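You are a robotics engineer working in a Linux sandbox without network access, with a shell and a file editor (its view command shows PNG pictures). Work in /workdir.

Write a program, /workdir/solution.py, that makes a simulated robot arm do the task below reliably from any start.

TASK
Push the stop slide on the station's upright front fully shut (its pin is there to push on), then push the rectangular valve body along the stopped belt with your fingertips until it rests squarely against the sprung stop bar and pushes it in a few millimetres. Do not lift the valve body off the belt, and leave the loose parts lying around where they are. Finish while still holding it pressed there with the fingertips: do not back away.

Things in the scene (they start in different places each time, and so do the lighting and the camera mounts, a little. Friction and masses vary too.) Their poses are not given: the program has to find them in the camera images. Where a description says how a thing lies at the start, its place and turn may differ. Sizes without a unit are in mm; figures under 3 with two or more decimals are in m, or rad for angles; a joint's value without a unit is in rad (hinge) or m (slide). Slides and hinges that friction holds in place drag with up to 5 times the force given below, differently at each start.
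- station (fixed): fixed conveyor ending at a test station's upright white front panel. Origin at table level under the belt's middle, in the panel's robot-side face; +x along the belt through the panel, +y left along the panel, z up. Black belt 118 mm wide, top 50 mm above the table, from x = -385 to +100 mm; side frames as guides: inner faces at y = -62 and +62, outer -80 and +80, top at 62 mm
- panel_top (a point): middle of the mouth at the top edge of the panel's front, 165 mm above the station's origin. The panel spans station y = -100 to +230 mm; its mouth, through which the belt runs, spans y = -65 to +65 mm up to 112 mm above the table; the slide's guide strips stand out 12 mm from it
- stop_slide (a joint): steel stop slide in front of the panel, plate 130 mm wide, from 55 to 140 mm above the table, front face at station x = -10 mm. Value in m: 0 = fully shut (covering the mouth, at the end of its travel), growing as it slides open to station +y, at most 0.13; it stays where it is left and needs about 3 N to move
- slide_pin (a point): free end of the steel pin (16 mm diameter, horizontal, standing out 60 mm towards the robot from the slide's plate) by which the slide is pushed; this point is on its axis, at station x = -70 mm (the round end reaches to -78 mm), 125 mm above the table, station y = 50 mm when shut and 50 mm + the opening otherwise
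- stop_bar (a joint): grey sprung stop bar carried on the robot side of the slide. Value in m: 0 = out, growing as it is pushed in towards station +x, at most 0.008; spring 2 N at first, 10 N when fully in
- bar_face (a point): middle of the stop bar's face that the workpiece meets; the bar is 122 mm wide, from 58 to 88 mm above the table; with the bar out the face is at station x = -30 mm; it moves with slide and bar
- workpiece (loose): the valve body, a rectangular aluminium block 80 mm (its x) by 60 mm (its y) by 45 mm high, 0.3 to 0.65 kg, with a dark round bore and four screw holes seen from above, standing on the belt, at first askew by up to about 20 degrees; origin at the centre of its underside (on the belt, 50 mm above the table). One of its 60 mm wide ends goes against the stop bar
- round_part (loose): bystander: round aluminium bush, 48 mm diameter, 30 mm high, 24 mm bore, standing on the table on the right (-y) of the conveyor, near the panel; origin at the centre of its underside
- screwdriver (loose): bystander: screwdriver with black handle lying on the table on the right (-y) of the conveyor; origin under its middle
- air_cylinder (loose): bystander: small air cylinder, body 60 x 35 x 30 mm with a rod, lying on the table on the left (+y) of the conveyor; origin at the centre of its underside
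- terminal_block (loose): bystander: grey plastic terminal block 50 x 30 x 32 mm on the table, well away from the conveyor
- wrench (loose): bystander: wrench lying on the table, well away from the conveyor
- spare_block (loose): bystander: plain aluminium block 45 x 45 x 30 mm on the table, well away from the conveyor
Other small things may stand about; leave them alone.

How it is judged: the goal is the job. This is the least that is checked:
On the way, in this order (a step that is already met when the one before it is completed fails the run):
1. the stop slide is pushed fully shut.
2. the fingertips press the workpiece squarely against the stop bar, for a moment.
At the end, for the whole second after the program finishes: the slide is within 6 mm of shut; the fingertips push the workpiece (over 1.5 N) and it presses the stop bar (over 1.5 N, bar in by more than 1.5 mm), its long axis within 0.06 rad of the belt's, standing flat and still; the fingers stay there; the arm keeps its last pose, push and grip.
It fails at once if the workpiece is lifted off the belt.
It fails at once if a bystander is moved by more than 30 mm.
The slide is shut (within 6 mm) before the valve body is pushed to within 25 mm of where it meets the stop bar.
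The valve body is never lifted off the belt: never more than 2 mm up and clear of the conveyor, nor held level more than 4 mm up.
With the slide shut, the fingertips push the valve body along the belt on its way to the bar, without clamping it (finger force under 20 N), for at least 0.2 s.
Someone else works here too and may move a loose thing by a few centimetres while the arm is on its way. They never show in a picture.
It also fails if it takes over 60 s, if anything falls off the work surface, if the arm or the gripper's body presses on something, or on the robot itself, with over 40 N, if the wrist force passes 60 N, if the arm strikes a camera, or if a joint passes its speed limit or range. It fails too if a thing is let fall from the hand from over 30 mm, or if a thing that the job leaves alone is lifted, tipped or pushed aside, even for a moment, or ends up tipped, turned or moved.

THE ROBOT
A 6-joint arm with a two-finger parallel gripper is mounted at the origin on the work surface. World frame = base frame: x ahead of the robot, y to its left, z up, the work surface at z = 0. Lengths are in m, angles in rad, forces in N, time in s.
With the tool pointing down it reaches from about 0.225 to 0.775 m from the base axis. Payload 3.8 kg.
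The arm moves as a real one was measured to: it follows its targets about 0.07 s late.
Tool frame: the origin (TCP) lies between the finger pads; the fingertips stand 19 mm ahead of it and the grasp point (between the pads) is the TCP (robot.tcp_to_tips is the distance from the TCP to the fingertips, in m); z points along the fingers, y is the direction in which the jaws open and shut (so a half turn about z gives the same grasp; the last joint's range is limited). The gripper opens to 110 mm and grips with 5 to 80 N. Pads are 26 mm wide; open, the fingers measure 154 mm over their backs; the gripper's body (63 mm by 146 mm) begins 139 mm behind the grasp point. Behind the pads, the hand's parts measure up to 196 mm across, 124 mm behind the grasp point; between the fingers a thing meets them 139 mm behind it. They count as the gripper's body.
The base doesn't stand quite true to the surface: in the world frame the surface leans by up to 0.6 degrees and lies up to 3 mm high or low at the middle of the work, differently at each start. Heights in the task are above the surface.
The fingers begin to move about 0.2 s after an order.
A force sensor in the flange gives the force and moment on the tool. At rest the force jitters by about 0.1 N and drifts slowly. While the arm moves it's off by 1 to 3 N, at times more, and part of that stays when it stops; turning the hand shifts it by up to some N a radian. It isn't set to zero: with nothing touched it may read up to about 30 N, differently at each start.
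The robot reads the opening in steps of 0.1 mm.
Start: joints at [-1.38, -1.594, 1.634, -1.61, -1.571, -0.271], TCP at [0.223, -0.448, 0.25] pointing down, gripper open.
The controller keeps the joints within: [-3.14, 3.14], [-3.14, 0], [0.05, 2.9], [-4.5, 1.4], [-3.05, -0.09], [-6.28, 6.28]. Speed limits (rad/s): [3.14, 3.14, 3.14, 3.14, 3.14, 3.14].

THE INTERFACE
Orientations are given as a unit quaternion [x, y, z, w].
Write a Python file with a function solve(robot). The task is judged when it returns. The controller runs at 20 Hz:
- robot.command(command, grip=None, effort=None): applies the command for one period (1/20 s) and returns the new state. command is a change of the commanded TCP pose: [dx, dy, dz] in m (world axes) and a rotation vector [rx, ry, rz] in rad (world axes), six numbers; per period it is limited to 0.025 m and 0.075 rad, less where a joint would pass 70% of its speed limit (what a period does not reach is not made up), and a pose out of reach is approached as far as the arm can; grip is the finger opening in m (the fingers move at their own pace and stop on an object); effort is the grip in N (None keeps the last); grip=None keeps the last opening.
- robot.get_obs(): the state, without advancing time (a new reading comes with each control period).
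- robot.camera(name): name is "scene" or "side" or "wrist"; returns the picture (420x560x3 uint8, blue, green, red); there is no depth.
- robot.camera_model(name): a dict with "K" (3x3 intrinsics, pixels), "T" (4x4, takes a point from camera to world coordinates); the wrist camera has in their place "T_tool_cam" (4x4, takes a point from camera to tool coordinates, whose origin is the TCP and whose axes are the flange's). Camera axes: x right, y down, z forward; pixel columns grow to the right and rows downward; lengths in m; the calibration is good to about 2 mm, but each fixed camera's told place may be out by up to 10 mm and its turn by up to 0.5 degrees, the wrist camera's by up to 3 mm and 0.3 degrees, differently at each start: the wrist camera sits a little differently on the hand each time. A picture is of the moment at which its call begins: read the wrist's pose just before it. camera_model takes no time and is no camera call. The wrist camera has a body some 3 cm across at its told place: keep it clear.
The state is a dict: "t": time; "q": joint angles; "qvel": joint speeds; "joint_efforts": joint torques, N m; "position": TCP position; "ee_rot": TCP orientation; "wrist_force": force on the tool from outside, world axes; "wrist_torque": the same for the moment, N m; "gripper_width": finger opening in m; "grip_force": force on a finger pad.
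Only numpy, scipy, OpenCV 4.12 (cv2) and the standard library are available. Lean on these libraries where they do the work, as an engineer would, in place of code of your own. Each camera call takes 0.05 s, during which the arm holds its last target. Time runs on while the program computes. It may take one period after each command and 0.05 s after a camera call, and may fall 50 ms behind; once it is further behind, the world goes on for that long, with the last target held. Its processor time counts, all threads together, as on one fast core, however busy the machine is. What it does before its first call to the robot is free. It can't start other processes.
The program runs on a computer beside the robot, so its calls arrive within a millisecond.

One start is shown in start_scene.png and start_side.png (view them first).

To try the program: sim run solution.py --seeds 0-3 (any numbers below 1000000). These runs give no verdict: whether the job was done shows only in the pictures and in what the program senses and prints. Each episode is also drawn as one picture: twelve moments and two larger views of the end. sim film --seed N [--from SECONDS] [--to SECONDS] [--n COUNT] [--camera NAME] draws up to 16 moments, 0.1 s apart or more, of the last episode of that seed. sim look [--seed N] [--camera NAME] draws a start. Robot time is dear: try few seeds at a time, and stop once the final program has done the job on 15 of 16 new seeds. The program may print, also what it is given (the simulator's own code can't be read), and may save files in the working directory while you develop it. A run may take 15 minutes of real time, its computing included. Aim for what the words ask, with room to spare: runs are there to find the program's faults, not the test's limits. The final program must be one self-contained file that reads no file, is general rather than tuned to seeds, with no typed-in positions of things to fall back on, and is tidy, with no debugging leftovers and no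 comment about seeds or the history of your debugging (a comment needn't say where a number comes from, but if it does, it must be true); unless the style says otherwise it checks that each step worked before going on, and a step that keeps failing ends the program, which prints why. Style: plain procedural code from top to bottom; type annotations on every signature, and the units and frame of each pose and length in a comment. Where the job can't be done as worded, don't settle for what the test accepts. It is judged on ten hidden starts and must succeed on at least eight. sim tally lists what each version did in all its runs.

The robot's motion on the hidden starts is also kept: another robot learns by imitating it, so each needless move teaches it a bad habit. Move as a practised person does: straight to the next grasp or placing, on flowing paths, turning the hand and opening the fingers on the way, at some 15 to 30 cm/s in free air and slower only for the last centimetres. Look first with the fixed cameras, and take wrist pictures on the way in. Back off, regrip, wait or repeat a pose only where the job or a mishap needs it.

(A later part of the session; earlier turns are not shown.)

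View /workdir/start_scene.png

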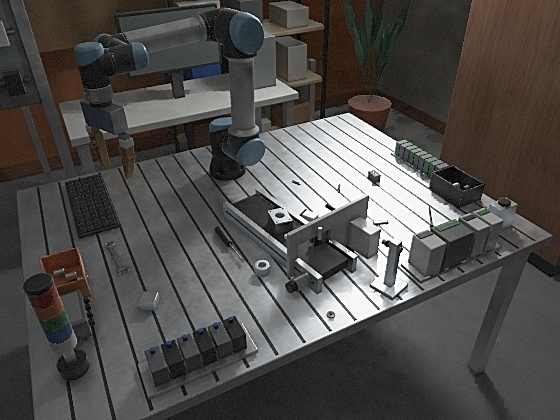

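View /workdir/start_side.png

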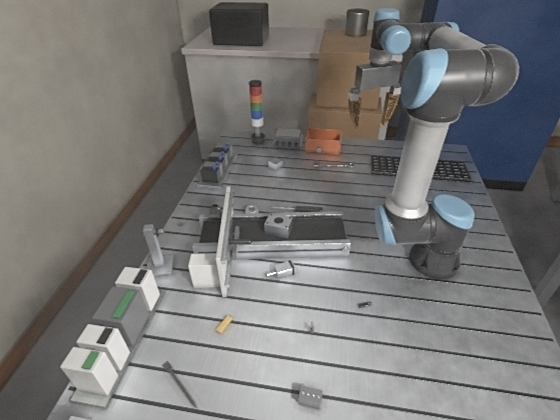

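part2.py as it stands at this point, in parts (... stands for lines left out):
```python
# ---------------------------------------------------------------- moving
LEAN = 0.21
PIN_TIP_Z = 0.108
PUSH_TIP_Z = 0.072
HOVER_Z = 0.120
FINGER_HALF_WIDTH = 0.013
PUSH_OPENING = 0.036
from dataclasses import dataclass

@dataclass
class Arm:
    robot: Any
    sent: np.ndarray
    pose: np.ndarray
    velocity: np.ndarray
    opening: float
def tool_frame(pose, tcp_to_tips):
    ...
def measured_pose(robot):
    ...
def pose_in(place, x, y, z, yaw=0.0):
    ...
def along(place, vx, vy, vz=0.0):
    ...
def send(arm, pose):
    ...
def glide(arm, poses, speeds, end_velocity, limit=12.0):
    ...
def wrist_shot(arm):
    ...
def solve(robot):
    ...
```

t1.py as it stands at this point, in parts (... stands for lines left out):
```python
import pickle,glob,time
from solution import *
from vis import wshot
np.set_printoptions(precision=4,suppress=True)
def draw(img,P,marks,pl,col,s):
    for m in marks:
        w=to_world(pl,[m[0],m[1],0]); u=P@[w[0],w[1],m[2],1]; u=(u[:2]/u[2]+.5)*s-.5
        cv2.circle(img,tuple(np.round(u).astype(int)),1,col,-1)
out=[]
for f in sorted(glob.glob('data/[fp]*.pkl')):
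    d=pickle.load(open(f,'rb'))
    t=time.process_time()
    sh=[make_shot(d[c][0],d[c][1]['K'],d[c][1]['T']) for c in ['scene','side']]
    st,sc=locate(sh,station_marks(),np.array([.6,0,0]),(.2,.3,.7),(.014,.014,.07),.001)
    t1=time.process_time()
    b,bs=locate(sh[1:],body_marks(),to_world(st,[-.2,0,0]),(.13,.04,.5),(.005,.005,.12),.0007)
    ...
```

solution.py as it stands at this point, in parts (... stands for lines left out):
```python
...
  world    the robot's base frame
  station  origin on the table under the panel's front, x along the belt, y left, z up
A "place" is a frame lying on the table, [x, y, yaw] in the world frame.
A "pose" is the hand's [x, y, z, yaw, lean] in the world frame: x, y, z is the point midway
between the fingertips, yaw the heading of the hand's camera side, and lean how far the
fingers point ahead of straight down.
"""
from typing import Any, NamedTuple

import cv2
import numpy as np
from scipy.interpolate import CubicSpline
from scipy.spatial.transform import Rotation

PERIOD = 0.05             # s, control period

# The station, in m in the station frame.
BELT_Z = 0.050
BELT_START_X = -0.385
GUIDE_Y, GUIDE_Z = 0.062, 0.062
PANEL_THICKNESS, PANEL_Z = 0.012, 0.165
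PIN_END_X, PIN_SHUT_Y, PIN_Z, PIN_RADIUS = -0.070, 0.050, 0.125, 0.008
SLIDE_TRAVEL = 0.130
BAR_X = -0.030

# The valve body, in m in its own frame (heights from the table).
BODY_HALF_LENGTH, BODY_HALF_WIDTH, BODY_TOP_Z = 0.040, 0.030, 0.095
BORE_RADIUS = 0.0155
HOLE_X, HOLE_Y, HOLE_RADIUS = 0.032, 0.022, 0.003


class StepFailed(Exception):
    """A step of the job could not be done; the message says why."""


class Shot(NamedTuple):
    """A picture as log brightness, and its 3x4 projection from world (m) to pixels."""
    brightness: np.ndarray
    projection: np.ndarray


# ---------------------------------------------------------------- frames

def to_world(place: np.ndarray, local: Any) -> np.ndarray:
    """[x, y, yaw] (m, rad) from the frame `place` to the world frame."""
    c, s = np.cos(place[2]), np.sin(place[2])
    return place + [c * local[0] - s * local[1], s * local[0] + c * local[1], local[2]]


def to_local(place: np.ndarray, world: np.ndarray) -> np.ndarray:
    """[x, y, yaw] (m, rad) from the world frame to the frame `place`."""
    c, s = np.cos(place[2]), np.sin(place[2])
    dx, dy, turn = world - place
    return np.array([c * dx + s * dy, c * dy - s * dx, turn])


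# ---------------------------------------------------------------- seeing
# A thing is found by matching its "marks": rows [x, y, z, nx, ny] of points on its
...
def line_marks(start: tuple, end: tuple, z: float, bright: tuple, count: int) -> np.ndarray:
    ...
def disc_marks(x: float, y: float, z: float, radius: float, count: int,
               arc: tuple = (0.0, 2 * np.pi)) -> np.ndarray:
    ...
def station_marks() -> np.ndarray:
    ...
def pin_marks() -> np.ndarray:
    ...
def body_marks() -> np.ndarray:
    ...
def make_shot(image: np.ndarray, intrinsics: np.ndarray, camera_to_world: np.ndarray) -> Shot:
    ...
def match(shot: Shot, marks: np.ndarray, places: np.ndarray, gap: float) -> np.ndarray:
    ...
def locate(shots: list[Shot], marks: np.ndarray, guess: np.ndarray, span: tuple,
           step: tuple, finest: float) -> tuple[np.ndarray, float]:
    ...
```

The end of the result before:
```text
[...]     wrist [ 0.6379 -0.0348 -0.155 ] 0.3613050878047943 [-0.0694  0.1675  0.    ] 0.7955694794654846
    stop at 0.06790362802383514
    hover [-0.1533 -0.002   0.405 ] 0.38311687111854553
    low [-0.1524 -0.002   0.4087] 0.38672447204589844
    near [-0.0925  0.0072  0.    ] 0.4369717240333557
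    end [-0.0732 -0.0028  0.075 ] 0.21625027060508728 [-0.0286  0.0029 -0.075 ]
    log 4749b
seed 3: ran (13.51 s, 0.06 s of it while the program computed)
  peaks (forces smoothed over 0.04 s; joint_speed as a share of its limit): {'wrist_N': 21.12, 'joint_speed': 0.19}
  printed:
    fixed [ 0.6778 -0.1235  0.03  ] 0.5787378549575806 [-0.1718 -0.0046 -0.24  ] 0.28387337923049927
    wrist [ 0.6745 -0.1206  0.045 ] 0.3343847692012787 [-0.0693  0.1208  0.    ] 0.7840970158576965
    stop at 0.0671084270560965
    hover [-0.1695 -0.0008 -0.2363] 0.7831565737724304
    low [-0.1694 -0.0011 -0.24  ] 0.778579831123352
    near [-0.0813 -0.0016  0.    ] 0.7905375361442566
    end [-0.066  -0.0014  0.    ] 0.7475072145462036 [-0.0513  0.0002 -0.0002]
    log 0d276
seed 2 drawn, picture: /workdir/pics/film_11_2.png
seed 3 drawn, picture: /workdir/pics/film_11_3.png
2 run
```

```bash
cd /workdir; cat > show.py <<'E'
import pickle,sys,numpy as np,cv2
from scipy.spatial.transform import Rotation as R
np.set_printoptions(precision=1,suppress=True,linewidth=150)
rows=[]
for n in sys.argv[1:]:
    log,pics,marks=pickle.load(open(f'data/r{n}.pkl','rb'))
    st=marks[-1][1]; Rz=R.from_euler('z',-st[2]); M=dict(marks[:-1])
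    prev=None
    for i,o in enumerate(log):
        tip=o['position']+R.from_quat(o['ee_rot']).apply([0,0,.019]); p=Rz.apply(tip-[st[0],st[1],0])*1000
        v=0 if prev is None else np.linalg.norm(p-prev[0])/(o['t']-prev[1]); prev=(p,o['t'])
        if i>=44 and n==sys.argv[-1]: print(f"{o['t']:.2f}",p,round(v),Rz.apply(o['wrist_force']-log[60]['wrist_force']),round(o['gripper_width']*1000,1),round(o['grip_force'],1),M.get(i,''))
    rows.append([p[2] for p in pics if p[0]=='wrist'])
ims=[i for r in rows for i in r]; ims+=[ims[0]*0]*(-len(ims)%3)
cv2.imwrite('m.png',np.vstack([np.hstack(ims[i:i+3]) for i in range(0,len(ims),3)]))
E
python3 show.py 4749b 0d276
```

View /workdir/m.png

View /workdir/pics/film_11_2.png

```text
2.46 [-96.7  62.4 198.1] 202 [-1.3 -0.5  1.4] 0.4 0.0 
2.51 [-92.3  71.3 196.5] 200 [-1.5 -1.   0.2] 0.4 0.0 
2.56 [-87.8  79.9 194.8] 198 [-1.3 -0.2  0.8] 0.4 0.0 
2.61 [-83.3  88.3 193. ] 194 [-0.5 -0.4 -0.4] 0.4 0.0 
2.66 [-78.9  96.5 191. ] 190 [ 0.  -0.5 -1. ] 0.4 0.0 
2.71 [-74.6 104.4 188.7] 186 [-0.4 -0.5 -0.1] 0.4 0.0 
2.76 [-70.5 112.1 186. ] 181 [-0.3 -0.2  1.4] 0.4 0.0 
2.81 [-66.6 119.4 183. ] 176 [-0.3 -0.8  0.4] 0.4 0.0 
2.86 [-63.  126.3 179.5] 171 [-0.2 -0.8  0.8] 0.4 0.0 
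2.91 [-59.8 132.9 175.6] 167 [-1.1 -0.3 -0.9] 0.4 0.0 
2.96 [-56.9 139.1 171. ] 163 [ 0.3 -0.6  0.2] 0.4 0.0 
3.01 [-54.6 144.8 165.8] 162 [-0.8 -0.6  0.5] 0.4 0.0 
3.06 [-52.8 150.1 160.1] 161 [-1.1 -0.8  0.5] 0.4 0.0 
3.11 [-51.4 154.8 153.8] 159 [-1.3  0.5 -0.2] 0.4 0.0 
3.16 [-50.5 158.9 147.3] 155 [-1.2  0.3 -0.2] 0.4 0.0 
3.21 [-49.9 162.2 140.7] 148 [-0.6 -0.6  0.6] 0.4 0.0 
3.26 [-49.6 164.5 134.3] 136 [0. 0. 0.] 0.4 0.0 
3.31 [-49.4 165.7 128.3] 123 [-0.6 -0.4  0.4] 0.4 0.0 
3.36 [-49.4 165.7 122.9] 108 [-0.5 -0.6 -0.6] 0.4 0.0 
3.41 [-49.4 164.6 118.3] 93 [-0.9  0.1 -0.1] 0.4 0.0 
3.46 [-49.4 162.5 114.6] 86 [-1.   0.3 -0.3] 0.4 0.0 
3.51 [-49.4 159.6 111.8] 81 [-0.7  0.2  0.3] 0.4 0.0 
3.56 [-49.3 156.2 109.8] 78 [-1.2  0.5  0.1] 0.4 0.0 
3.61 [-49.4 152.7 108.5] 74 [-1.  -0.1 -0.4] 0.4 0.0 
3.66 [-49.4 149.4 108. ] 68 [-0.8 -0.6  0. ] 0.4 0.0 push
3.71 [-49.3 146.2 107.9] 64 [-0.8  0.3  0.2] 0.4 0.0 
3.76 [-49.3 142.9 107.9] 65 [-0.4  0.4  0.4] 0.4 0.0 
3.81 [-49.3 139.5 108. ] 69 [-0.2  0.9  0.5] 0.4 0.5 
3.86 [-49.2 136.9 108. ] 51 [-2.3 11.3  2. ] 0.4 5.2 
3.91 [-49.2 133.6 108. ] 66 [-1.7 11.5  2.8] 0.4 5.4 
3.96 [-49.3 130.  108. ] 73 [-2.1 10.8  2.9] 0.4 5.4 
4.01 [-49.3 126.2 108. ] 76 [-2.1 10.   2.9] 0.4 5.4 
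4.06 [-49.3 122.3 107.9] 77 [-2.7  9.6  3.5] 0.4 5.4 
4.11 [-49.3 118.5 107.9] 76 [-2.7 10.1  3.2] 0.4 5.4 
4.16 [-49.3 114.7 107.9] 76 [-2.4 10.4  2.7] 0.4 5.4 
4.21 [-49.3 111.  107.9] 75 [-2.5 10.7  3.1] 0.4 5.4 
4.26 [-49.4 107.4 107.9] 73 [-3.1 10.3  2.9] 0.4 5.4 
4.31 [-49.4 103.9 107.9] 69 [-3.7  9.9  3. ] 0.4 5.4 
4.36 [-49.4 100.6 107.9] 67 [-3.9  9.   3.1] 0.4 5.3 
4.41 [-49.4  97.4 107.9] 63 [-4.2 10.3  3. ] 0.4 5.3 
4.46 [-49.4  94.5 107.9] 58 [-4.9  9.9  3.5] 0.4 5.3 
4.51 [-49.5  91.9 107.8] 52 [-4.6 10.3  3.1] 0.4 5.3 
4.56 [-49.5  89.5 107.8] 48 [-4.6 10.2  2.8] 0.4 5.3 
4.61 [-49.5  87.5 107.8] 41 [-4.2 10.1  3.5] 0.4 5.2 
4.66 [-49.4  85.8 107.9] 33 [-4.5 10.2  3.3] 0.4 5.2 
4.71 [-49.5  84.5 107.8] 26 [-4.5 10.1  3. ] 0.4 5.2 
4.76 [-49.5  83.6 107.9] 18 [-4.9 10.3  2.8] 0.4 5.2 creep
4.81 [-49.5  82.9 107.8] 13 [-4.7 10.5  3.2] 0.4 5.2 
4.86 [-49.5  82.4 107.8] 11 [-4.7 10.6  3.4] 0.4 5.2 
4.91 [-49.5  81.8 107.8] 12 [-5.1 10.7  3. ] 0.4 5.2 
4.96 [-49.5  81.2 107.8] 12 [-5.1 10.1  3. ] 0.4 5.2 
5.01 [-49.5  80.6 107.8] 12 [-4.9 10.   3. ] 0.4 5.2 
5.06 [-49.5  80.  107.8] 12 [-4.4  9.9  3.1] 0.4 5.2 
5.11 [-49.5  79.4 107.8] 12 [-4.5  9.4  3.2] 0.4 5.2 
5.16 [-49.5  78.8 107.8] 12 [-4.6  9.8  2.9] 0.4 5.2 
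5.21 [-49.5  78.2 107.8] 12 [-5.  10.   2.7] 0.4 5.2 
5.26 [-49.5  77.6 107.8] 12 [-4.5 10.1  3. ] 0.4 5.2 
5.31 [-49.5  77.  107.8] 12 [-4.5 10.2  3. ] 0.4 5.2 
5.36 [-49.5  76.4 107.8] 12 [-4.7 10.1  3.2] 0.4 5.2 
5.41 [-49.5  75.8 107.8] 12 [-4.8  9.8  3.2] 0.4 5.2 
5.46 [-49.5  75.2 107.8] 11 [-4.7  9.9  3.5] 0.4 5.2 
5.51 [-49.5  74.6 107.8] 13 [-4.8  9.8  2.9] 0.4 5.2 
5.56 [-49.5  74.  107.8] 12 [-4.5 10.   3.1] 0.4 5.2 
5.61 [-49.5  73.4 107.8] 12 [-4.6  9.9  3.3] 0.4 5.2 
5.66 [-49.5  72.8 107.8] 12 [-4.9  9.9  3.2] 0.4 5.2 
5.71 [-49.5  72.2 107.8] 12 [-4.7 10.3  3.8] 0.4 5.2 
5.76 [-49.5  71.6 107.8] 12 [-4.5 10.   3.8] 0.4 5.2 
5.81 [-49.5  71.  107.8] 12 [-4.7  9.8  3.7] 0.4 5.2 
5.86 [-49.5  70.4 107.8] 12 [-5.   9.7  3.2] 0.4 5.2 
5.91 [-49.5  69.8 107.8] 12 [-5.6 10.1  2.9] 0.4 5.2 
5.96 [-49.5  69.2 107.8] 12 [-5.   9.8  3.2] 0.4 5.2 
6.01 [-49.5  68.6 107.8] 13 [-5.5 10.3  3.1] 0.4 5.2 
6.06 [-49.5  68.  107.8] 12 [-5.7 10.2  3.8] 0.4 5.2 
6.11 [-49.5  67.6 107.7] 9 [-5.9 13.7  4.7] 0.4 6.9 
6.16 [-49.5  67.3 107.7] 5 [-6.4 16.3  5.5] 0.4 8.3 
6.21 [-49.5  67.1 107.7] 5 [-7.1 18.8  6.6] 0.4 9.7 
6.26 [-49.6  67.  107.8] 2 [-5.9 20.5  6.5] 0.4 10.4 stop
6.31 [-50.   67.2 108.1] 11 [ 0.5 16.5  1.5] 0.4 8.3 
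6.36 [-51.2  67.7 108.9] 30 [ 3.6 10.7  2.6] 0.4 5.5 
6.41 [-53.8  67.8 110.2] 58 [3.  5.6 1.3] 0.4 2.2 
6.46 [-57.6  68.7 111.5] 83 [ 0.6 -1.1  0.2] 0.4 0.0 
6.51 [-62.2  70.1 113.1] 101 [-0.2 -0.9  0.6] 0.4 0.0 
6.56 [-67.5  71.8 114.8] 117 [-0.1 -0.1  0.4] 0.4 0.0 
6.61 [-73.6  73.3 116.6] 130 [0.7 0.2 1.2] 0.4 0.0 
6.66 [-80.3  74.4 118.3] 141 [-0.   1.  -0.1] 0.4 0.0 
6.71 [-87.6  74.8 119.8] 149 [-0.3  1.  -0. ] 0.4 0.0 
6.76 [-95.4  74.5 121.1] 158 [0.9 1.  0.6] 0.4 0.0 
6.81 [-103.7   73.2  121.9] 168 [-0.   0.3  0.2] 0.4 0.0 
6.86 [-112.2   71.2  122.6] 177 [-0.2  0.9 -0.7] 0.4 0.0 
6.91 [-121.    68.5  123.2] 184 [ 0.3 -0.4  0. ] 0.4 0.0 
6.96 [-130.    65.5  124. ] 189 [-0.3  0.8 -0.1] 0.4 0.0 
7.01 [-138.9   62.   124.9] 193 [ 0.7 -0.5 -0.4] 9.5 0.0 
7.06 [-147.9   58.3  125.8] 195 [ 0.3 -0.4  0.6] 24.9 0.0 
7.11 [-156.9   54.4  126.7] 197 [ 0.6  0.2 -0.1] 32.2 0.0 
7.16 [-165.7   50.4  127.6] 195 [-0.5 -0.5 -0.1] 34.7 0.0 
7.21 [-174.4   46.2  128.4] 193 [ 0.   0.4 -0.1] 35.6 0.0 
7.26 [-182.9   42.   129.1] 190 [-0.6 -0.4 -0.2] 35.8 0.0 
7.31 [-191.1   37.9  129.7] 184 [-1.  -0.9 -0.7] 36.0 0.0 
7.36 [-198.9   33.9  130.1] 177 [-0.8 -0.7  0.1] 36.0 0.0 
7.41 [-206.4   30.   130.3] 168 [-0.4 -0.2 -0.6] 36.0 0.0 
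7.46 [-213.4   26.4  130.3] 157 [-0.5 -0.2  0.5] 36.0 0.0 
7.51 [-219.8   23.1  130. ] 144 [ 0.5 -0.3 -0.1] 36.0 0.0 
7.56 [-225.7   20.2  129.3] 132 [ 0.2 -1.2  0.1] 36.0 0.0 
7.61 [-230.9   17.7  128.4] 117 [-1.1 -0.3  0.9] 36.0 0.0 
7.66 [-235.4   15.7  127.1] 103 [-1.1 -0.9  0.5] 36.0 0.0 
7.71 [-239.2   14.2  125.3] 88 [-0.8 -0.8  0.6] 36.0 0.0 
7.76 [-242.1   13.4  123.1] 75 [-1.3 -0.6  0.5] 36.0 0.0 
7.81 [-244.3   13.2  120.3] 71 [-0.5 -2.   1.6] 36.0 0.0 
7.91 [-247.1   13.8  114.9] 62 [-0.  -0.8  2.4] 36.0 0.0 
7.96 [-247.9   14.1  111.2] 76 [-1.1 -0.3  1.4] 36.0 0.0 
8.01 [-248.2   14.5  106.4] 96 [-0.8 -0.6  1.1] 36.0 0.0 
8.06 [-247.6   14.9  101.1] 107 [-0.7 -0.8  0.8] 36.0 0.0 
8.11 [-246.4   15.2   95.4] 116 [-0.6 -0.9  1.5] 36.0 0.0 
8.16 [-244.7   15.5   89.7] 120 [-0.8 -0.6 -0.2] 36.0 0.0 
8.21 [-242.6   15.7   84.4] 114 [-1.7 -0.7 -0.8] 36.0 0.0 
8.26 [-240.4   15.7   79.8] 101 [-1.5  0.4 -0. ] 36.0 0.0 
8.31 [-238.2   15.6   76.3] 82 [-0.7 -0.4  0. ] 36.0 0.0 
8.36 [-236.    15.3   74.2] 62 [-0.5 -0.3  0.1] 36.0 0.0 
8.46 [-232.4   14.4   72.6] 40 [-1.8 -0.   0.6] 36.0 0.0 body
8.51 [-230.4   13.9   72.1] 44 [-0.2 -0.5 -0.2] 36.0 0.0 
8.56 [-228.4   13.4   71.7] 41 [ 0.2 -0.2 -0.4] 36.0 0.0 
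8.61 [-226.7   12.9   71.5] 37 [-0.2 -0.2 -0.3] 36.0 0.0 
8.66 [-224.9   12.5   71.6] 36 [-0.5  0.3  0.2] 36.0 0.0 
8.71 [-223.1   12.    71.7] 37 [-0.6  0.   0.1] 36.0 0.0 
8.76 [-221.2   11.5   71.9] 40 [-0.8  0.3  0. ] 36.0 0.0 
8.81 [-219.1   11.1   72.1] 42 [-4.1  0.   0.4] 36.0 1.6 
8.86 [-217.    10.6   72.2] 45 [-1.8 -0.2 -0.4] 36.0 0.6 
8.91 [-214.6   10.1   72.2] 48 [-2.  -0.4 -0.4] 36.0 0.5 
8.96 [-212.     9.6   72.3] 52 [-1.2 -0.3 -0.5] 36.0 0.6 
9.01 [-209.3    9.1   72.3] 56 [-1.4 -0.7 -0.5] 36.0 0.7 
9.06 [-206.5    8.6   72.3] 57 [-1.8  0.7 -0.3] 36.0 0.6 
9.11 [-203.5    8.1   72.4] 60 [-1.3 -0.2 -0.5] 36.0 0.6 
9.16 [-200.5    7.5   72.3] 61 [-2.1 -0.5  0.1] 36.0 0.7 
9.21 [-197.4    7.    72.3] 63 [-2.5 -0.3  0.8] 36.0 0.7 
9.26 [-194.3    6.5   72.2] 64 [-2.8 -0.3  0.7] 36.0 0.7 
9.31 [-191.     5.9   72.2] 65 [-2.8 -0.8  1.2] 36.0 0.8 
9.36 [-187.8    5.4   72.1] 65 [-3.  -0.3  1.2] 36.0 0.8 
9.41 [-184.6    4.9   72.1] 66 [-2.6 -0.6  1. ] 36.0 0.8 
9.46 [-181.4    4.4   72. ] 65 [-2.7 -0.7  1.1] 36.0 0.8 
9.51 [-178.1    4.    72. ] 66 [-1.4 -0.9  1.4] 36.0 0.8 
9.56 [-174.9    3.5   71.9] 65 [-2.2 -1.4  1.9] 36.0 0.8 
9.61 [-171.8    3.1   71.9] 63 [-2.6 -0.8  1.3] 36.0 0.8 
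9.66 [-168.7    2.6   71.9] 63 [-2.5 -0.4  1.4] 36.0 0.8 
9.71 [-165.7    2.3   71.8] 61 [-2.9 -0.8  1.5] 36.0 0.8 
9.76 [-162.7    1.9   71.8] 60 [-2.4 -0.3  1.9] 36.0 0.8 
9.81 [-159.8    1.5   71.8] 58 [-2.3 -0.2  0.9] 36.0 0.8 
9.86 [-157.     1.2   71.8] 57 [-2.7 -0.6  1. ] 36.0 0.8 
9.91 [-154.3    0.8   71.8] 54 [-2.4 -0.6  1.7] 36.0 0.8 
9.96 [-151.8    0.5   71.8] 52 [-2.6 -0.6  1. ] 36.0 0.8 
10.01 [-149.3    0.3   71.8] 50 [-2.4 -0.5  1. ] 36.0 0.8 
10.06 [-146.9   -0.    71.8] 46 [-2.6  0.2  0.7] 36.0 0.8 
10.11 [-144.7   -0.3   71.9] 45 [-2.4  0.   0.8] 36.0 0.8 
10.16 [-142.7   -0.5   71.9] 41 [-2.2 -0.7  1.1] 36.0 0.8 
10.21 [-140.8   -0.6   71.9] 38 [-2.5 -0.5  1. ] 36.0 0.8 
10.26 [-139.1   -0.8   71.9] 34 [-2.3 -1.5  1.3] 36.0 0.8 
10.31 [-137.5   -0.9   72. ] 32 [-3.1 -0.8  1.1] 36.0 0.8 
10.36 [-136.1   -1.    72. ] 27 [-2.8 -0.9  0.8] 36.0 0.8 
10.41 [-135.    -1.1   72. ] 23 [-2.7 -0.2  0.3] 36.0 0.8 
10.46 [-134.    -1.1   71.9] 19 [-3.7 -0.5  1.2] 36.0 0.8 
10.51 [-133.2   -1.2   72. ] 17 [-3.3 -0.2  1.6] 36.0 0.9 
10.61 [-132.1   -1.2   72. ] 11 [-3.2 -0.3  1.1] 36.0 1.0 bar
10.66 [-131.5   -1.2   72. ] 13 [-2.4 -0.4  0.7] 36.0 0.8 
10.71 [-130.9   -1.2   72. ] 13 [-2.2 -0.6  0.7] 36.0 0.8 
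10.76 [-130.3   -1.2   71.9] 12 [-2.5 -0.4  0.5] 36.0 0.8 
10.81 [-129.6   -1.2   71.9] 12 [-2.7 -0.4  1. ] 36.0 0.8 
10.86 [-129.    -1.2   72. ] 13 [-2.3 -0.2  1.3] 36.0 0.8 
10.91 [-128.4   -1.2   72. ] 11 [-2.6 -0.4  1.6] 36.0 0.8 
10.96 [-127.8   -1.2   72. ] 12 [-2.9 -0.2  1.3] 36.0 0.8 
11.01 [-127.2   -1.1   72. ] 12 [-2.1 -0.2  1.1] 36.0 0.8 
11.06 [-126.6   -1.2   72. ] 12 [-2.9 -0.3  1.6] 36.0 0.8 
11.11 [-126.    -1.2   72. ] 11 [-2.5 -0.5  1.1] 36.0 0.8 
11.16 [-125.4   -1.2   72. ] 12 [-2.5 -0.4  0.9] 36.0 0.8 
11.21 [-124.8   -1.2   72. ] 12 [-2.3 -0.4  1.3] 36.0 0.8 
11.26 [-124.2   -1.2   72. ] 12 [-2.7 -0.4  0.9] 36.0 0.8 
11.31 [-123.6   -1.2   72. ] 12 [-2.5 -0.5  0.5] 36.0 0.8 
11.36 [-123.    -1.2   72. ] 12 [-2.8 -0.2  1. ] 36.0 0.8 
11.41 [-122.4   -1.2   72. ] 12 [-2.7 -0.2  1. ] 36.0 0.8 
11.46 [-121.8   -1.2   72. ] 12 [-3.  -0.4  0.6] 36.0 0.8 
11.51 [-121.2   -1.2   72. ] 12 [-2.8 -0.1  0.6] 36.0 0.8 
11.56 [-120.7   -1.2   72. ] 12 [-4.5 -0.2  1.5] 36.0 1.7 
11.61 [-120.2   -1.2   71.9] 9 [-5.4  0.2  2.1] 36.0 2.2 
11.66 [-119.7   -1.2   71.9] 11 [-6.  -0.   2.8] 36.0 2.5 
11.71 [-119.1   -1.2   71.8] 11 [-6.9  0.4  3.2] 36.0 2.8 
11.76 [-118.5   -1.2   71.9] 12 [-7.2 -0.   3.1] 36.0 3.1 
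11.81 [-118.    -1.2   71.9] 11 [-8.2  0.2  3.2] 36.0 3.4 
11.86 [-117.5   -1.2   71.9] 9 [-7.7  0.1  3.4] 36.0 3.5 end
11.91 [-117.4   -1.2   71.8] 3 [-7.9  0.1  3.4] 36.0 3.6 
11.96 [-117.3   -1.2   71.8] 1 [-8.1  0.4  3.5] 36.0 3.6 
12.01 [-117.3   -1.2   71.8] 0 [-8.   0.1  3.5] 36.0 3.5 
12.06 [-117.3   -1.2   71.8] 1 [-8.   0.3  3.7] 36.0 3.5 
12.11 [-117.3   -1.2   71.8] 0 [-7.9  0.4  3.7] 36.0 3.5 
12.16 [-117.3   -1.2   71.8] 0 [-8.   0.3  3.3] 36.0 3.5
```

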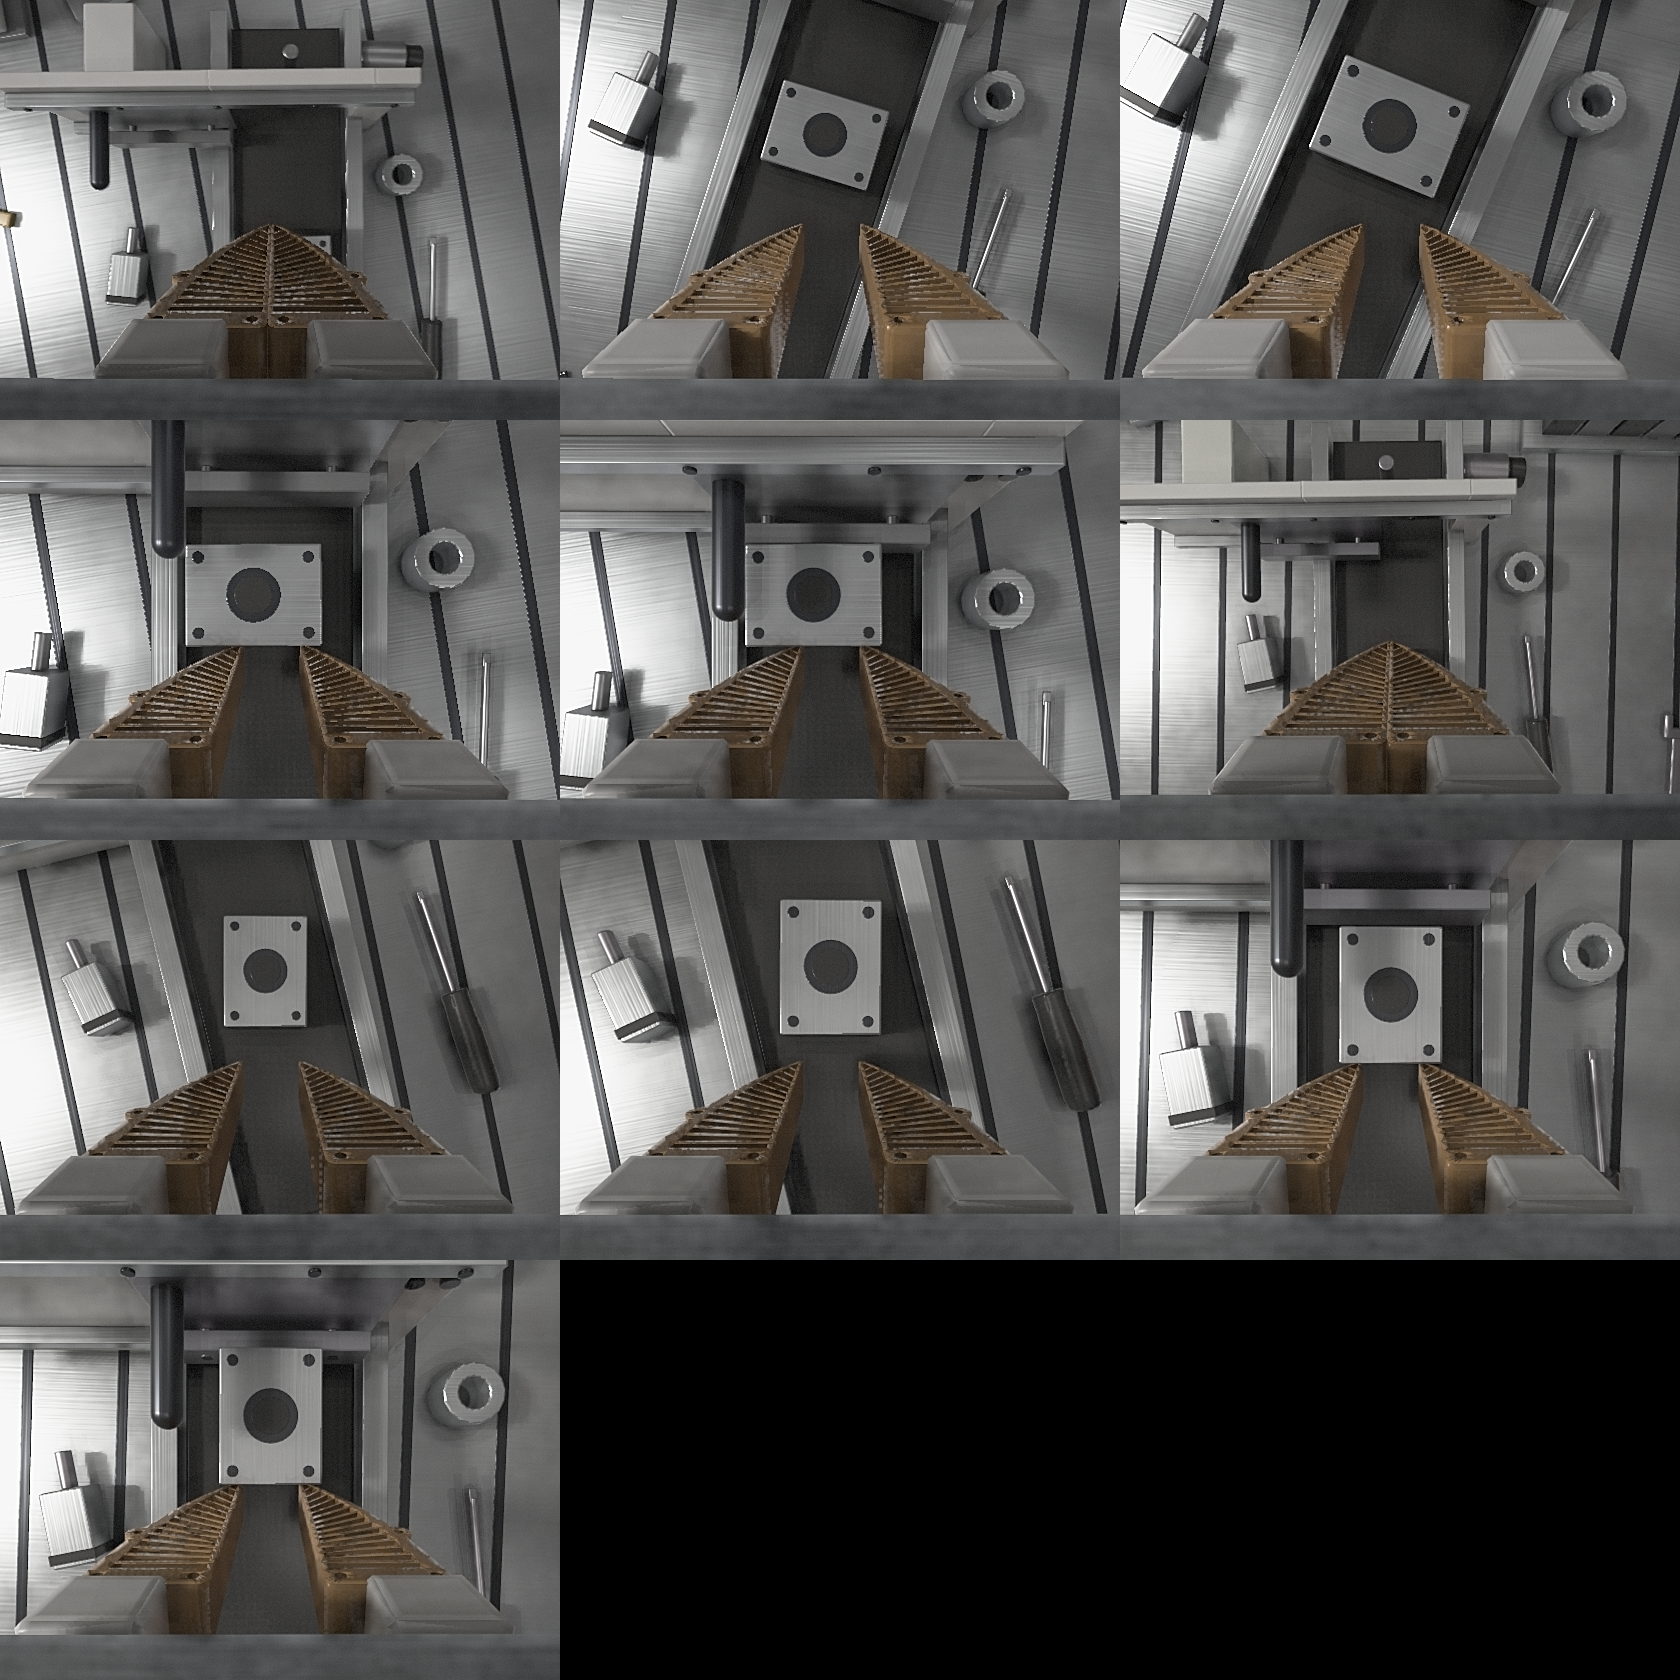

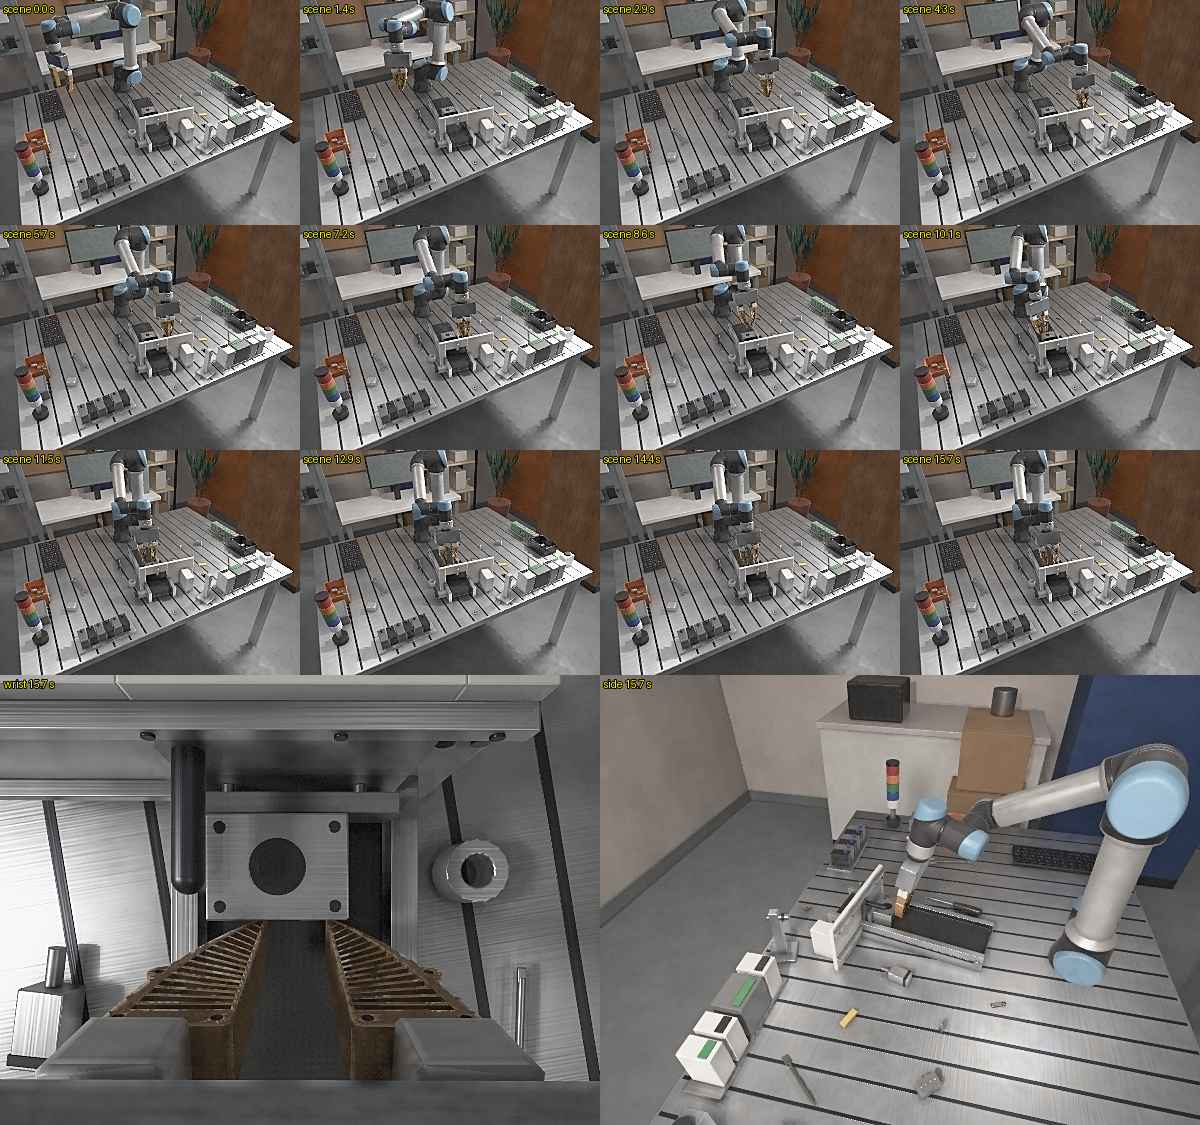

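```bash
cd /workdir; python3 - <<'E'
s=open('part1.py').read()
s=s.replace('from typing import Any, NamedTuple\n','from dataclasses import dataclass\nfrom typing import Any, NamedTuple\n')
s=s.replace('PERIOD = 0.05             # s, control period\n','PERIOD = 0.05  # s, control period\nATTEMPTS = 3\n')
s=s.replace('''HOLE_X, HOLE_Y, HOLE_RADIUS = 0.032, 0.022, 0.003
''','''HOLE_X, HOLE_Y, HOLE_RADIUS = 0.032, 0.022, 0.003

# The hand. Heights are of the fingertips, in m in the world frame.
LEAN = 0.21                # rad; the fingertips lead and the wrist camera looks straight down
TURN_RATE = 0.9            # rad/s, mean over a move
LOOK_Z = 0.210             # the whole station is in the wrist camera's view
OVER_PIN_Z = 0.150         # clear above the pin
OVER_BODY_Z = 0.120        # clear above the valve body
PIN_PUSH_Z = 0.108         # just below the pin
BODY_PUSH_Z = 0.072        # level with the stop bar, clear above the guides
PIN_CONTACT = 0.018        # m from the shut fingers' middle to the axis of the pin they touch
BODY_CONTACT = 0.053       # m from the fingertips to the centre of the body they push
WIDE_OPEN, STRADDLE_OPEN, PUSH_OPEN, SHUT = 0.110, 0.078, 0.036, 0.0  # m, finger openings
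FIRM_GRIP, LIGHT_GRIP = 40.0, 8.0  # N

# The job.
STEERABLE = 0.5            # rad; a body more askew than this is turned before it is pushed
BAR_DEPTH = 0.0045         # m the stop bar is to be pushed in, of its 0.008
BAR_DEPTH_MARGIN = 0.0018  # m
SQUARE = 0.03              # rad between the body's long axis and the belt's
''')
s=s.replace('''    projection: np.ndarray

''','''    projection: np.ndarray


@dataclass
class Arm:
    """The robot and what it has been told to do."""
    robot: Any
    sent: np.ndarray       # the pose last commanded
    pose: np.ndarray       # the pose from which the path goes on
    velocity: np.ndarray   # of that pose, per s
    opening: float = WIDE_OPEN
    effort: float = FIRM_GRIP

''',1)
s+='''

def find_body(shot: Shot, station: np.ndarray, least: float) -> np.ndarray | None:
    """The valve body's place anywhere on the belt, or None if it scores under `least`."""
    body, score = locate([shot], body_marks(), to_world(station, [-0.2, 0, 0]),
                         (0.145, 0.035, np.pi / 2), (0.005, 0.005, np.pi / 26), 0.0003)
    return body if score >= least else None


def find_pin(shot: Shot, station: np.ndarray) -> np.ndarray:
    """The place of the pin's free end, anywhere along the slide's travel."""
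    middle = to_world(station, [PIN_END_X, PIN_SHUT_Y + SLIDE_TRAVEL / 2, 0])
    pin, score = locate([shot], pin_marks(), middle,
                        (0.018, SLIDE_TRAVEL / 2 + 0.01, 0), (0.003, 0.003, 1), 0.0003)
    if score < 0.4:
        raise StepFailed("the slide's pin is not to be seen")
    return pin


def survey(robot: Any) -> tuple[np.ndarray, np.ndarray | None]:
    """Rough places of the station and, if it shows, the valve body, from the fixed cameras."""
    shots = []
    for name in ("scene", "side"):
        model = robot.camera_model(name)
        shots.append(make_shot(robot.camera(name), model["K"], model["T"]))
    workspace_middle = np.array([0.6, 0.0, 0.0])
    station, score = locate(shots, station_marks(), workspace_middle,
                            (0.22, 0.35, 0.7), (0.014, 0.014, 0.07), 0.002)
    if score < 0.2:
        raise StepFailed("the fixed cameras do not show the station")
    side = shots[1]
    station, _ = locate([side], station_marks(), station,
                        (0.025, 0.025, 0.04), (0.005, 0.005, 0.02), 0.001)
    return station, find_body(side, station, 0.2)


# ---------------------------------------------------------------- moving

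def pose_in(place: np.ndarray, x: float, y: float, z: float) -> np.ndarray:
    """The pose with the fingertips at x, y, z (m) in the frame `place`, heading along its x."""
    world_x, world_y, yaw = to_world(place, [x, y, 0])
    return np.array([world_x, world_y, z, yaw, LEAN])


def along(place: np.ndarray, x: float, y: float, z: float = 0.0) -> np.ndarray:
    """The change of pose (or its rate) for a shift (m or m/s) along the axes of `place`."""
    return np.r_[Rotation.from_euler("z", place[2]).apply([x, y, z]), 0, 0]


def place_of(pose: np.ndarray) -> np.ndarray:
    """The place under a pose."""
    return pose[[0, 1, 3]]


def measured_pose(robot: Any) -> np.ndarray:
    """The pose the hand is really in."""
    state = robot.get_obs()
    axes = Rotation.from_quat(state["ee_rot"]).as_matrix()
    tips = state["position"] + robot.tcp_to_tips * axes[:, 2]
    return np.r_[tips, np.arctan2(-axes[0, 1], axes[1, 1]), np.arctan2(-axes[2, 0], -axes[2, 2])]


def send(arm: Arm, pose: np.ndarray) -> np.ndarray:
    """Command `pose` for one period; returns the wrist force (N, world axes)."""
    old, new = (Rotation.from_euler("ZY", [p[3], np.pi - p[4]]) for p in (arm.sent, pose))
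    to_tips = [0, 0, arm.robot.tcp_to_tips]
    shift = (pose[:3] - new.apply(to_tips)) - (arm.sent[:3] - old.apply(to_tips))
    state = arm.robot.command(np.r_[shift, (new * old.inv()).as_rotvec()],
                              grip=arm.opening, effort=arm.effort)
    arm.sent = arm.pose = pose
    return state["wrist_force"]


def glide(arm: Arm, legs: list[tuple[np.ndarray, float]], onward: np.ndarray | None = None,
          limit: float = 14.0) -> np.ndarray:
    """Follow one smooth curve through `legs`, each a pose and the mean speed (m/s) to it.

    The curve ends with the velocity `onward`, or at rest. Returns the wrist forces on the
    way (N, world axes); fails if they change by over `limit` N.
    """
    onward = np.zeros(5) if onward is None else onward
    poses = np.vstack([arm.pose] + [pose for pose, _ in legs])
    change = np.diff(poses, axis=0)
    seconds = np.maximum(np.linalg.norm(change[:, :3], axis=1) / [speed for _, speed in legs],
                         np.abs(change[:, 3]) / TURN_RATE)
    periods = np.r_[0, np.cumsum(np.maximum(np.round(seconds / PERIOD), 2))]
    curve = CubicSpline(periods * PERIOD, poses, bc_type=((1, arm.velocity), (1, onward)))
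    forces = [arm.robot.get_obs()["wrist_force"]]
    for pose in curve(np.arange(1, periods[-1] + 1) * PERIOD):
        forces.append(send(arm, pose))
        if np.linalg.norm(forces[-1] - forces[0]) > limit:
            raise StepFailed("the hand met something in its way")
    arm.velocity = onward
    return np.array(forces)


def set_fingers(arm: Arm, opening: float, effort: float) -> float:
    """Move the fingers to `opening` (m) with the arm still; returns the opening reached (m)."""
    arm.opening, arm.effort = opening, effort
    widths = []
    while len(widths) < 6 or (abs(widths[-1] - widths[-2]) > 0.0005 and len(widths) < 30):
        send(arm, arm.pose)
        widths.append(arm.robot.get_obs()["gripper_width"])
    return widths[-1]


def wrist_shot(arm: Arm) -> tuple[Shot, np.ndarray]:
    """A wrist picture taken on the move, and the hand's pose at that moment.

    The target is held for one period during the picture, so it is led by half a period.
    """
    send(arm, arm.pose + 1.5 * PERIOD * arm.velocity)
    arm.pose = arm.pose + 0.5 * PERIOD * arm.velocity
    state, pose = arm.robot.get_obs(), measured_pose(arm.robot)
    image, model = arm.robot.camera("wrist"), arm.robot.camera_model("wrist")
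    tool = np.eye(4)
    tool[:3, :3], tool[:3, 3] = Rotation.from_quat(state["ee_rot"]).as_matrix(), state["position"]
    return make_shot(image, model["K"], tool @ model["T_tool_cam"]), pose


def withdraw(arm: Arm) -> None:
    """After a mishap: let go, ease away from whatever is touched, and rise above the station."""
    arm.pose, arm.velocity = measured_pose(arm.robot), np.zeros(5)
    if arm.effort == LIGHT_GRIP:
        set_fingers(arm, STRADDLE_OPEN, FIRM_GRIP)
    here = place_of(arm.pose)
    glide(arm, [(arm.pose + along(here, -0.008, 0, 0.002), 0.03),
                (pose_in(here, -0.02, 0, max(arm.pose[2], LOOK_Z - 0.03)), 0.12)], limit=50.0)


# ---------------------------------------------------------------- the job

def look_over(arm: Arm, station: np.ndarray,
              onward: np.ndarray) -> tuple[np.ndarray, np.ndarray, np.ndarray | None]:
    """Pass over the belt; returns the places of the station, the pin and (if seen) the body."""
    arm.opening = WIDE_OPEN
    glide(arm, [(pose_in(station, -0.125, 0.0, LOOK_Z), 0.24)], onward)
    shot, _ = wrist_shot(arm)
    station, score = locate([shot], station_marks(), station,
                            (0.032, 0.032, 0.06), (0.004, 0.004, 0.02), 0.0003)
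    if score < 0.2:
        raise StepFailed("the wrist camera does not show the station")
    pin = find_pin(shot, station)
    station = to_world(station, [to_local(station, pin)[0] - PIN_END_X, 0, 0])
    return station, pin, find_body(shot, station, 0.5)


def shut_slide(arm: Arm, station: np.ndarray, pin: np.ndarray) -> None:
    """Swing down beyond the pin, push it to the end of its travel, and come away."""
    x = PIN_END_X + 0.02                                    # m, station frame
    touch_y = to_local(station, pin)[1] + PIN_CONTACT       # m, station frame
    shut_y = PIN_SHUT_Y + PIN_CONTACT                       # m, station frame
    arm.opening = SHUT
    glide(arm, [(pose_in(station, x - 0.005, touch_y + 0.006, 0.165), 0.20),
                (pose_in(station, x, touch_y + 0.026, 0.122), 0.15),
                (pose_in(station, x, touch_y + 0.010, PIN_PUSH_Z), 0.09)], along(station, 0, -0.07))
    forces = glide(arm, [(pose_in(station, x, shut_y + 0.005, PIN_PUSH_Z), 0.075)],
                   along(station, 0, -0.015), limit=30.0)

    # Creep on until the force rises well above the slide's drag.
    drag, left = forces[-4:].mean(axis=0), along(station, 0, 1)[:3]
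    while (send(arm, arm.pose + PERIOD * arm.velocity) - drag) @ left < 5.0:
        if to_local(station, place_of(arm.pose))[1] < shut_y - 0.012:
            raise StepFailed("the slide's end stop was not felt")
    stop_y = to_local(station, place_of(measured_pose(arm.robot)))[1]
    if stop_y > shut_y + 0.006:
        raise StepFailed("the slide stuck before it was shut")

    arm.velocity = along(station, 0, 0.03)
    glide(arm, [(pose_in(station, x - 0.005, stop_y + 0.004, PIN_PUSH_Z + 0.003), 0.05),
                (pose_in(station, PIN_END_X - 0.035, stop_y + 0.003, 0.132), 0.14)],
          along(station, -0.15, -0.05, 0.04), limit=40.0)


def facing(body: np.ndarray, yaw: float) -> np.ndarray:
    """The body's place, described by whichever of its two ends points nearer `yaw` (rad, world)."""
    return np.r_[body[:2], yaw + (body[2] - yaw + np.pi / 2) % np.pi - np.pi / 2]


def see_body(shot: Shot, station: np.ndarray, yaw: float) -> np.ndarray:
    """The body's place in a close wrist picture, facing about `yaw` (rad, world)."""
    body = find_body(shot, station, 0.5)
    if body is None:
        raise StepFailed("the valve body is not to be seen")
    return facing(body, yaw)


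def hover(arm: Arm, station: np.ndarray, body: np.ndarray) -> tuple[np.ndarray, bool]:
    """Go to just above where the fingers will meet the body, following it if it has been moved.

    Returns its place, and whether it has to be turned first.
    """
    for _ in range(ATTEMPTS):
        body = facing(body, station[2])
        crosswise = abs(body[2] - station[2]) > STEERABLE
        if crosswise:
            arm.opening = STRADDLE_OPEN
            glide(arm, [(pose_in(body, 0, 0, OVER_PIN_Z), 0.15)], along(body, 0, 0, -0.03))
        else:
            arm.opening = PUSH_OPEN
            glide(arm, [(pose_in(body, -BODY_CONTACT - 0.022, 0, OVER_BODY_Z), 0.15)],
                  along(body, -0.03, 0, -0.07))
        expected, body = body, see_body(wrist_shot(arm)[0], station, body[2])
        if np.all(np.abs(to_local(expected, body)) < [0.008, 0.012, 0.15]):
            return body, crosswise
    raise StepFailed("the valve body does not stay where it was seen")


def turn_body(arm: Arm, station: np.ndarray, body: np.ndarray) -> np.ndarray:
    """Swivel the body on the belt between the fingertips, then slip them round behind it.

    Returns its new place.
    """
    glide(arm, [(pose_in(body, 0, 0, BODY_TOP_Z + 0.012), 0.11),
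                (pose_in(body, 0, 0, BODY_PUSH_Z), 0.07)])
    if abs(set_fingers(arm, 2 * BODY_HALF_WIDTH - 0.01, LIGHT_GRIP) - 2 * BODY_HALF_WIDTH) > 0.005:
        raise StepFailed("the valve body is not between the fingers")
    # In the belt's middle and short of the pin, its corners and the fingers swing free.
    body = to_world(station, [min(to_local(station, body)[0], PIN_END_X - 0.055), 0, 0])
    glide(arm, [(pose_in(body, 0, 0, BODY_PUSH_Z), 0.05)])
    set_fingers(arm, STRADDLE_OPEN, FIRM_GRIP)
    glide(arm, [(pose_in(body, -BODY_CONTACT - 0.004, 0, BODY_PUSH_Z), 0.11)], along(body, -0.11, 0))
    arm.opening = PUSH_OPEN
    return body


def push_body(arm: Arm, station: np.ndarray, body: np.ndarray) -> None:
    """Come in behind the body, steer it square with both fingertips and press it on the bar."""
    if arm.pose[2] > BODY_TOP_Z:
        glide(arm, [(pose_in(body, -BODY_CONTACT - 0.014, 0, BODY_PUSH_Z + 0.002), 0.10)],
              along(body, 0.05, 0, -0.015))
    else:
        glide(arm, [(pose_in(body, -BODY_CONTACT - 0.014, 0, BODY_PUSH_Z), 0.025)], along(body, 0.05, 0))
    body = see_body(wrist_shot(arm)[0], station, body[2])
    x, y, skew = to_local(station, body)
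    if abs(skew) > STEERABLE + 0.15:
        raise StepFailed("the valve body is too askew to be steered")

    # The body follows its own heading at first and straightens out before it reaches the bar.
    meet_x = BAR_X - BODY_HALF_LENGTH                       # m, its centre in the station frame
    run = max(meet_x - 0.008 - x, 0.004)                    # m
    drift = np.clip(y + 0.2 * run * np.tan(skew), -0.02, 0.02) - y  # m, station y
    halfway = to_world(station, [x + run / 2, y + 0.8 * drift, 0.4 * skew])
    near = to_world(station, [x + run, y + drift, 0])
    forces = glide(arm, [(pose_in(place, -BODY_CONTACT, 0, BODY_PUSH_Z), speed)
                         for place, speed in ((body, 0.05), (halfway, 0.07), (near, 0.055))],
                   along(station, 0.022, 0), limit=25.0)
    drag, back = forces[-4:].mean(axis=0), along(station, -1, 0)[:3]

    # The pin shows in the same pictures as the body and gives the bar's place along the belt.
    for _ in range(ATTEMPTS + 1):
        shot, pose = wrist_shot(arm)
        body = see_body(shot, station, station[2])
        x, _, skew = to_local(find_pin(shot, station), body)
        depth = PIN_END_X + x - meet_x                      # m the bar is pushed in
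        press = (arm.robot.get_obs()["wrist_force"] - drag) @ back  # N
        gap, offset, _ = to_local(place_of(pose), body)     # m, hand's axes
        if abs(gap - BODY_CONTACT) > 0.008 or abs(offset) > 0.011:
            raise StepFailed("the valve body has slipped off the fingertips")
        if abs(depth - BAR_DEPTH) < BAR_DEPTH_MARGIN and abs(skew) < SQUARE and press > 2.0:
            print(f"Holding the valve body on the stop bar: in by {1000 * depth:.1f} mm, "
                  f"{skew:+.3f} rad from square, {press:.1f} N above its sliding drag.")
            return
        short = (BAR_DEPTH - depth) * back[0:3]
        ahead = to_local(place_of(arm.pose), place_of(pose))[0] if arm.velocity.any() else 0.0
        glide(arm, [(arm.pose + along(station, BAR_DEPTH - depth + ahead, 0), 0.013)], limit=20.0)
        send(arm, arm.pose)
    raise StepFailed("the valve body does not seat squarely on the stop bar")


def solve(robot: Any) -> None:
    """Do the job, starting a step afresh after a mishap; prints why if it has to give up."""
    start = measured_pose(robot)
    arm = Arm(robot, start, start, np.zeros(5))
    try:
        station, body = survey(robot)
    except StepFailed as reason:
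        print(f"Giving up: {reason}.")
        return

    slide_shut = False
    for attempt in range(ATTEMPTS):
        try:
            if attempt:
                withdraw(arm)
            towards_pin = along(station, 0.06, 0.19, -0.04)
            station, pin, seen = look_over(arm, station, np.zeros(5) if attempt else towards_pin)
            body = body if seen is None else seen
            if not slide_shut:
                shut_slide(arm, station, pin)
                slide_shut = True
            if body is None:
                raise StepFailed("the valve body is not to be seen")
            body, crosswise = hover(arm, station, body)
            if crosswise:
                body = turn_body(arm, station, body)
            push_body(arm, station, body)
            return
        except StepFailed as reason:
            print(f"Attempt {attempt + 1} failed: {reason}.")
    print(f"Giving up after {ATTEMPTS} attempts.")
'''
s=s.replace("        short = (BAR_DEPTH - depth) * back[0:3]\n","")
open('solution.py','w').write(s)
E
cat > wrap.py <<'E'

_solve = solve
def solve(robot):
    import pickle, hashlib
    np.set_printoptions(precision=4, suppress=True)
    class P:
        tcp_to_tips = robot.tcp_to_tips
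        log=[]; pics=[]; marks=[]; st=None
        def command(s,*a,**k):
            o=robot.command(*a,**k); s.log.append(o); return o
        def get_obs(s): return robot.get_obs()
        def camera_model(s,n): return robot.camera_model(n)
        def camera(s,n):
            o=robot.get_obs(); im=robot.camera(n); s.pics.append((n,o,im,robot.camera_model(n))); return im
    p=P(); g=globals()
    for name in ['look_over','shut_slide','hover','turn_body','push_body','withdraw']:
        def mk(f,name=name):
            def w(*a):
                p.marks.append((len(p.log),name)); r=f(*a)
                if name=='look_over': p.st=r[0]
                return r
            return w
        g[name]=mk(g[name])
    _loc=g['locate']; out=[]
    def loc(shots,marks,*a):
        r=_loc(shots,marks,*a); k={66:'st',30:'pin',64:'body'}[len(marks)]
        if k=='st': p.st=r[0]
        v=r[0] if k=='st' else to_local(p.st,r[0])
        out.append(f"{k}({v[0]*1e3:.1f},{v[1]*1e3:.1f},{v[2]:.2f}|{r[1]:.2f})"); return r
    g['locate']=loc
    try: _solve(p)
    finally:
        print(' '.join(out))
        n=hashlib.md5(p.pics[0][2].tobytes()).hexdigest()[:5]; print('log',n)
        pickle.dump((p.log,p.pics,p.marks+[(0,p.st)]),open(f'data/r{n}.pkl','wb'))
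E
cat > t2.py <<'E'
import pickle,glob,time
from solution import *
np.set_printoptions(precision=4,suppress=True)
class Rb:
    def __init__(s,d): s.d=d
    def camera(s,n): return s.d[n][0]
    def camera_model(s,n): return s.d[n][1]
for f in sorted(glob.glob('data/[fp]*.pkl')):
    st,b=survey(Rb(pickle.load(open(f,'rb')))); print(f,st,to_local(st,b))
for f in ['4749b','0d276']:
    log,pics,marks=pickle.load(open(f'data/r{f}.pkl','rb')); st=marks[-1][1]
    for n,o,im,m in pics[2:]:
        T=np.eye(4); T[:3,:3]=Rotation.from_quat(o['ee_rot']).as_matrix(); T[:3,3]=o['position']
        s=make_shot(im,m['K'],T@m['T_tool_cam']); t=time.process_time(); b=find_body(s,st,.5); t=time.process_time()-t
        try: p=to_local(st,find_pin(s,st))
        except StepFailed: p=None
        print(b if b is None else to_local(st,b),p,round(t,3))
E
OPENBLAS_NUM_THREADS=1 python3 t2.py
```

```text
Traceback (most recent call last):
  File "/workdir/t2.py", line 9, in <module>
    st,b=survey(Rb(pickle.load(open(f,'rb')))); print(f,st,to_local(st,b))
                                                           ~~~~~~~~^^^^^^
  File "/workdir/solution.py", line 88, in to_local
    dx, dy, turn = world - place
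                   ~~~~~~^~~~~~~
TypeError: unsupported operand type(s) for -: 'NoneType' and 'float'
```

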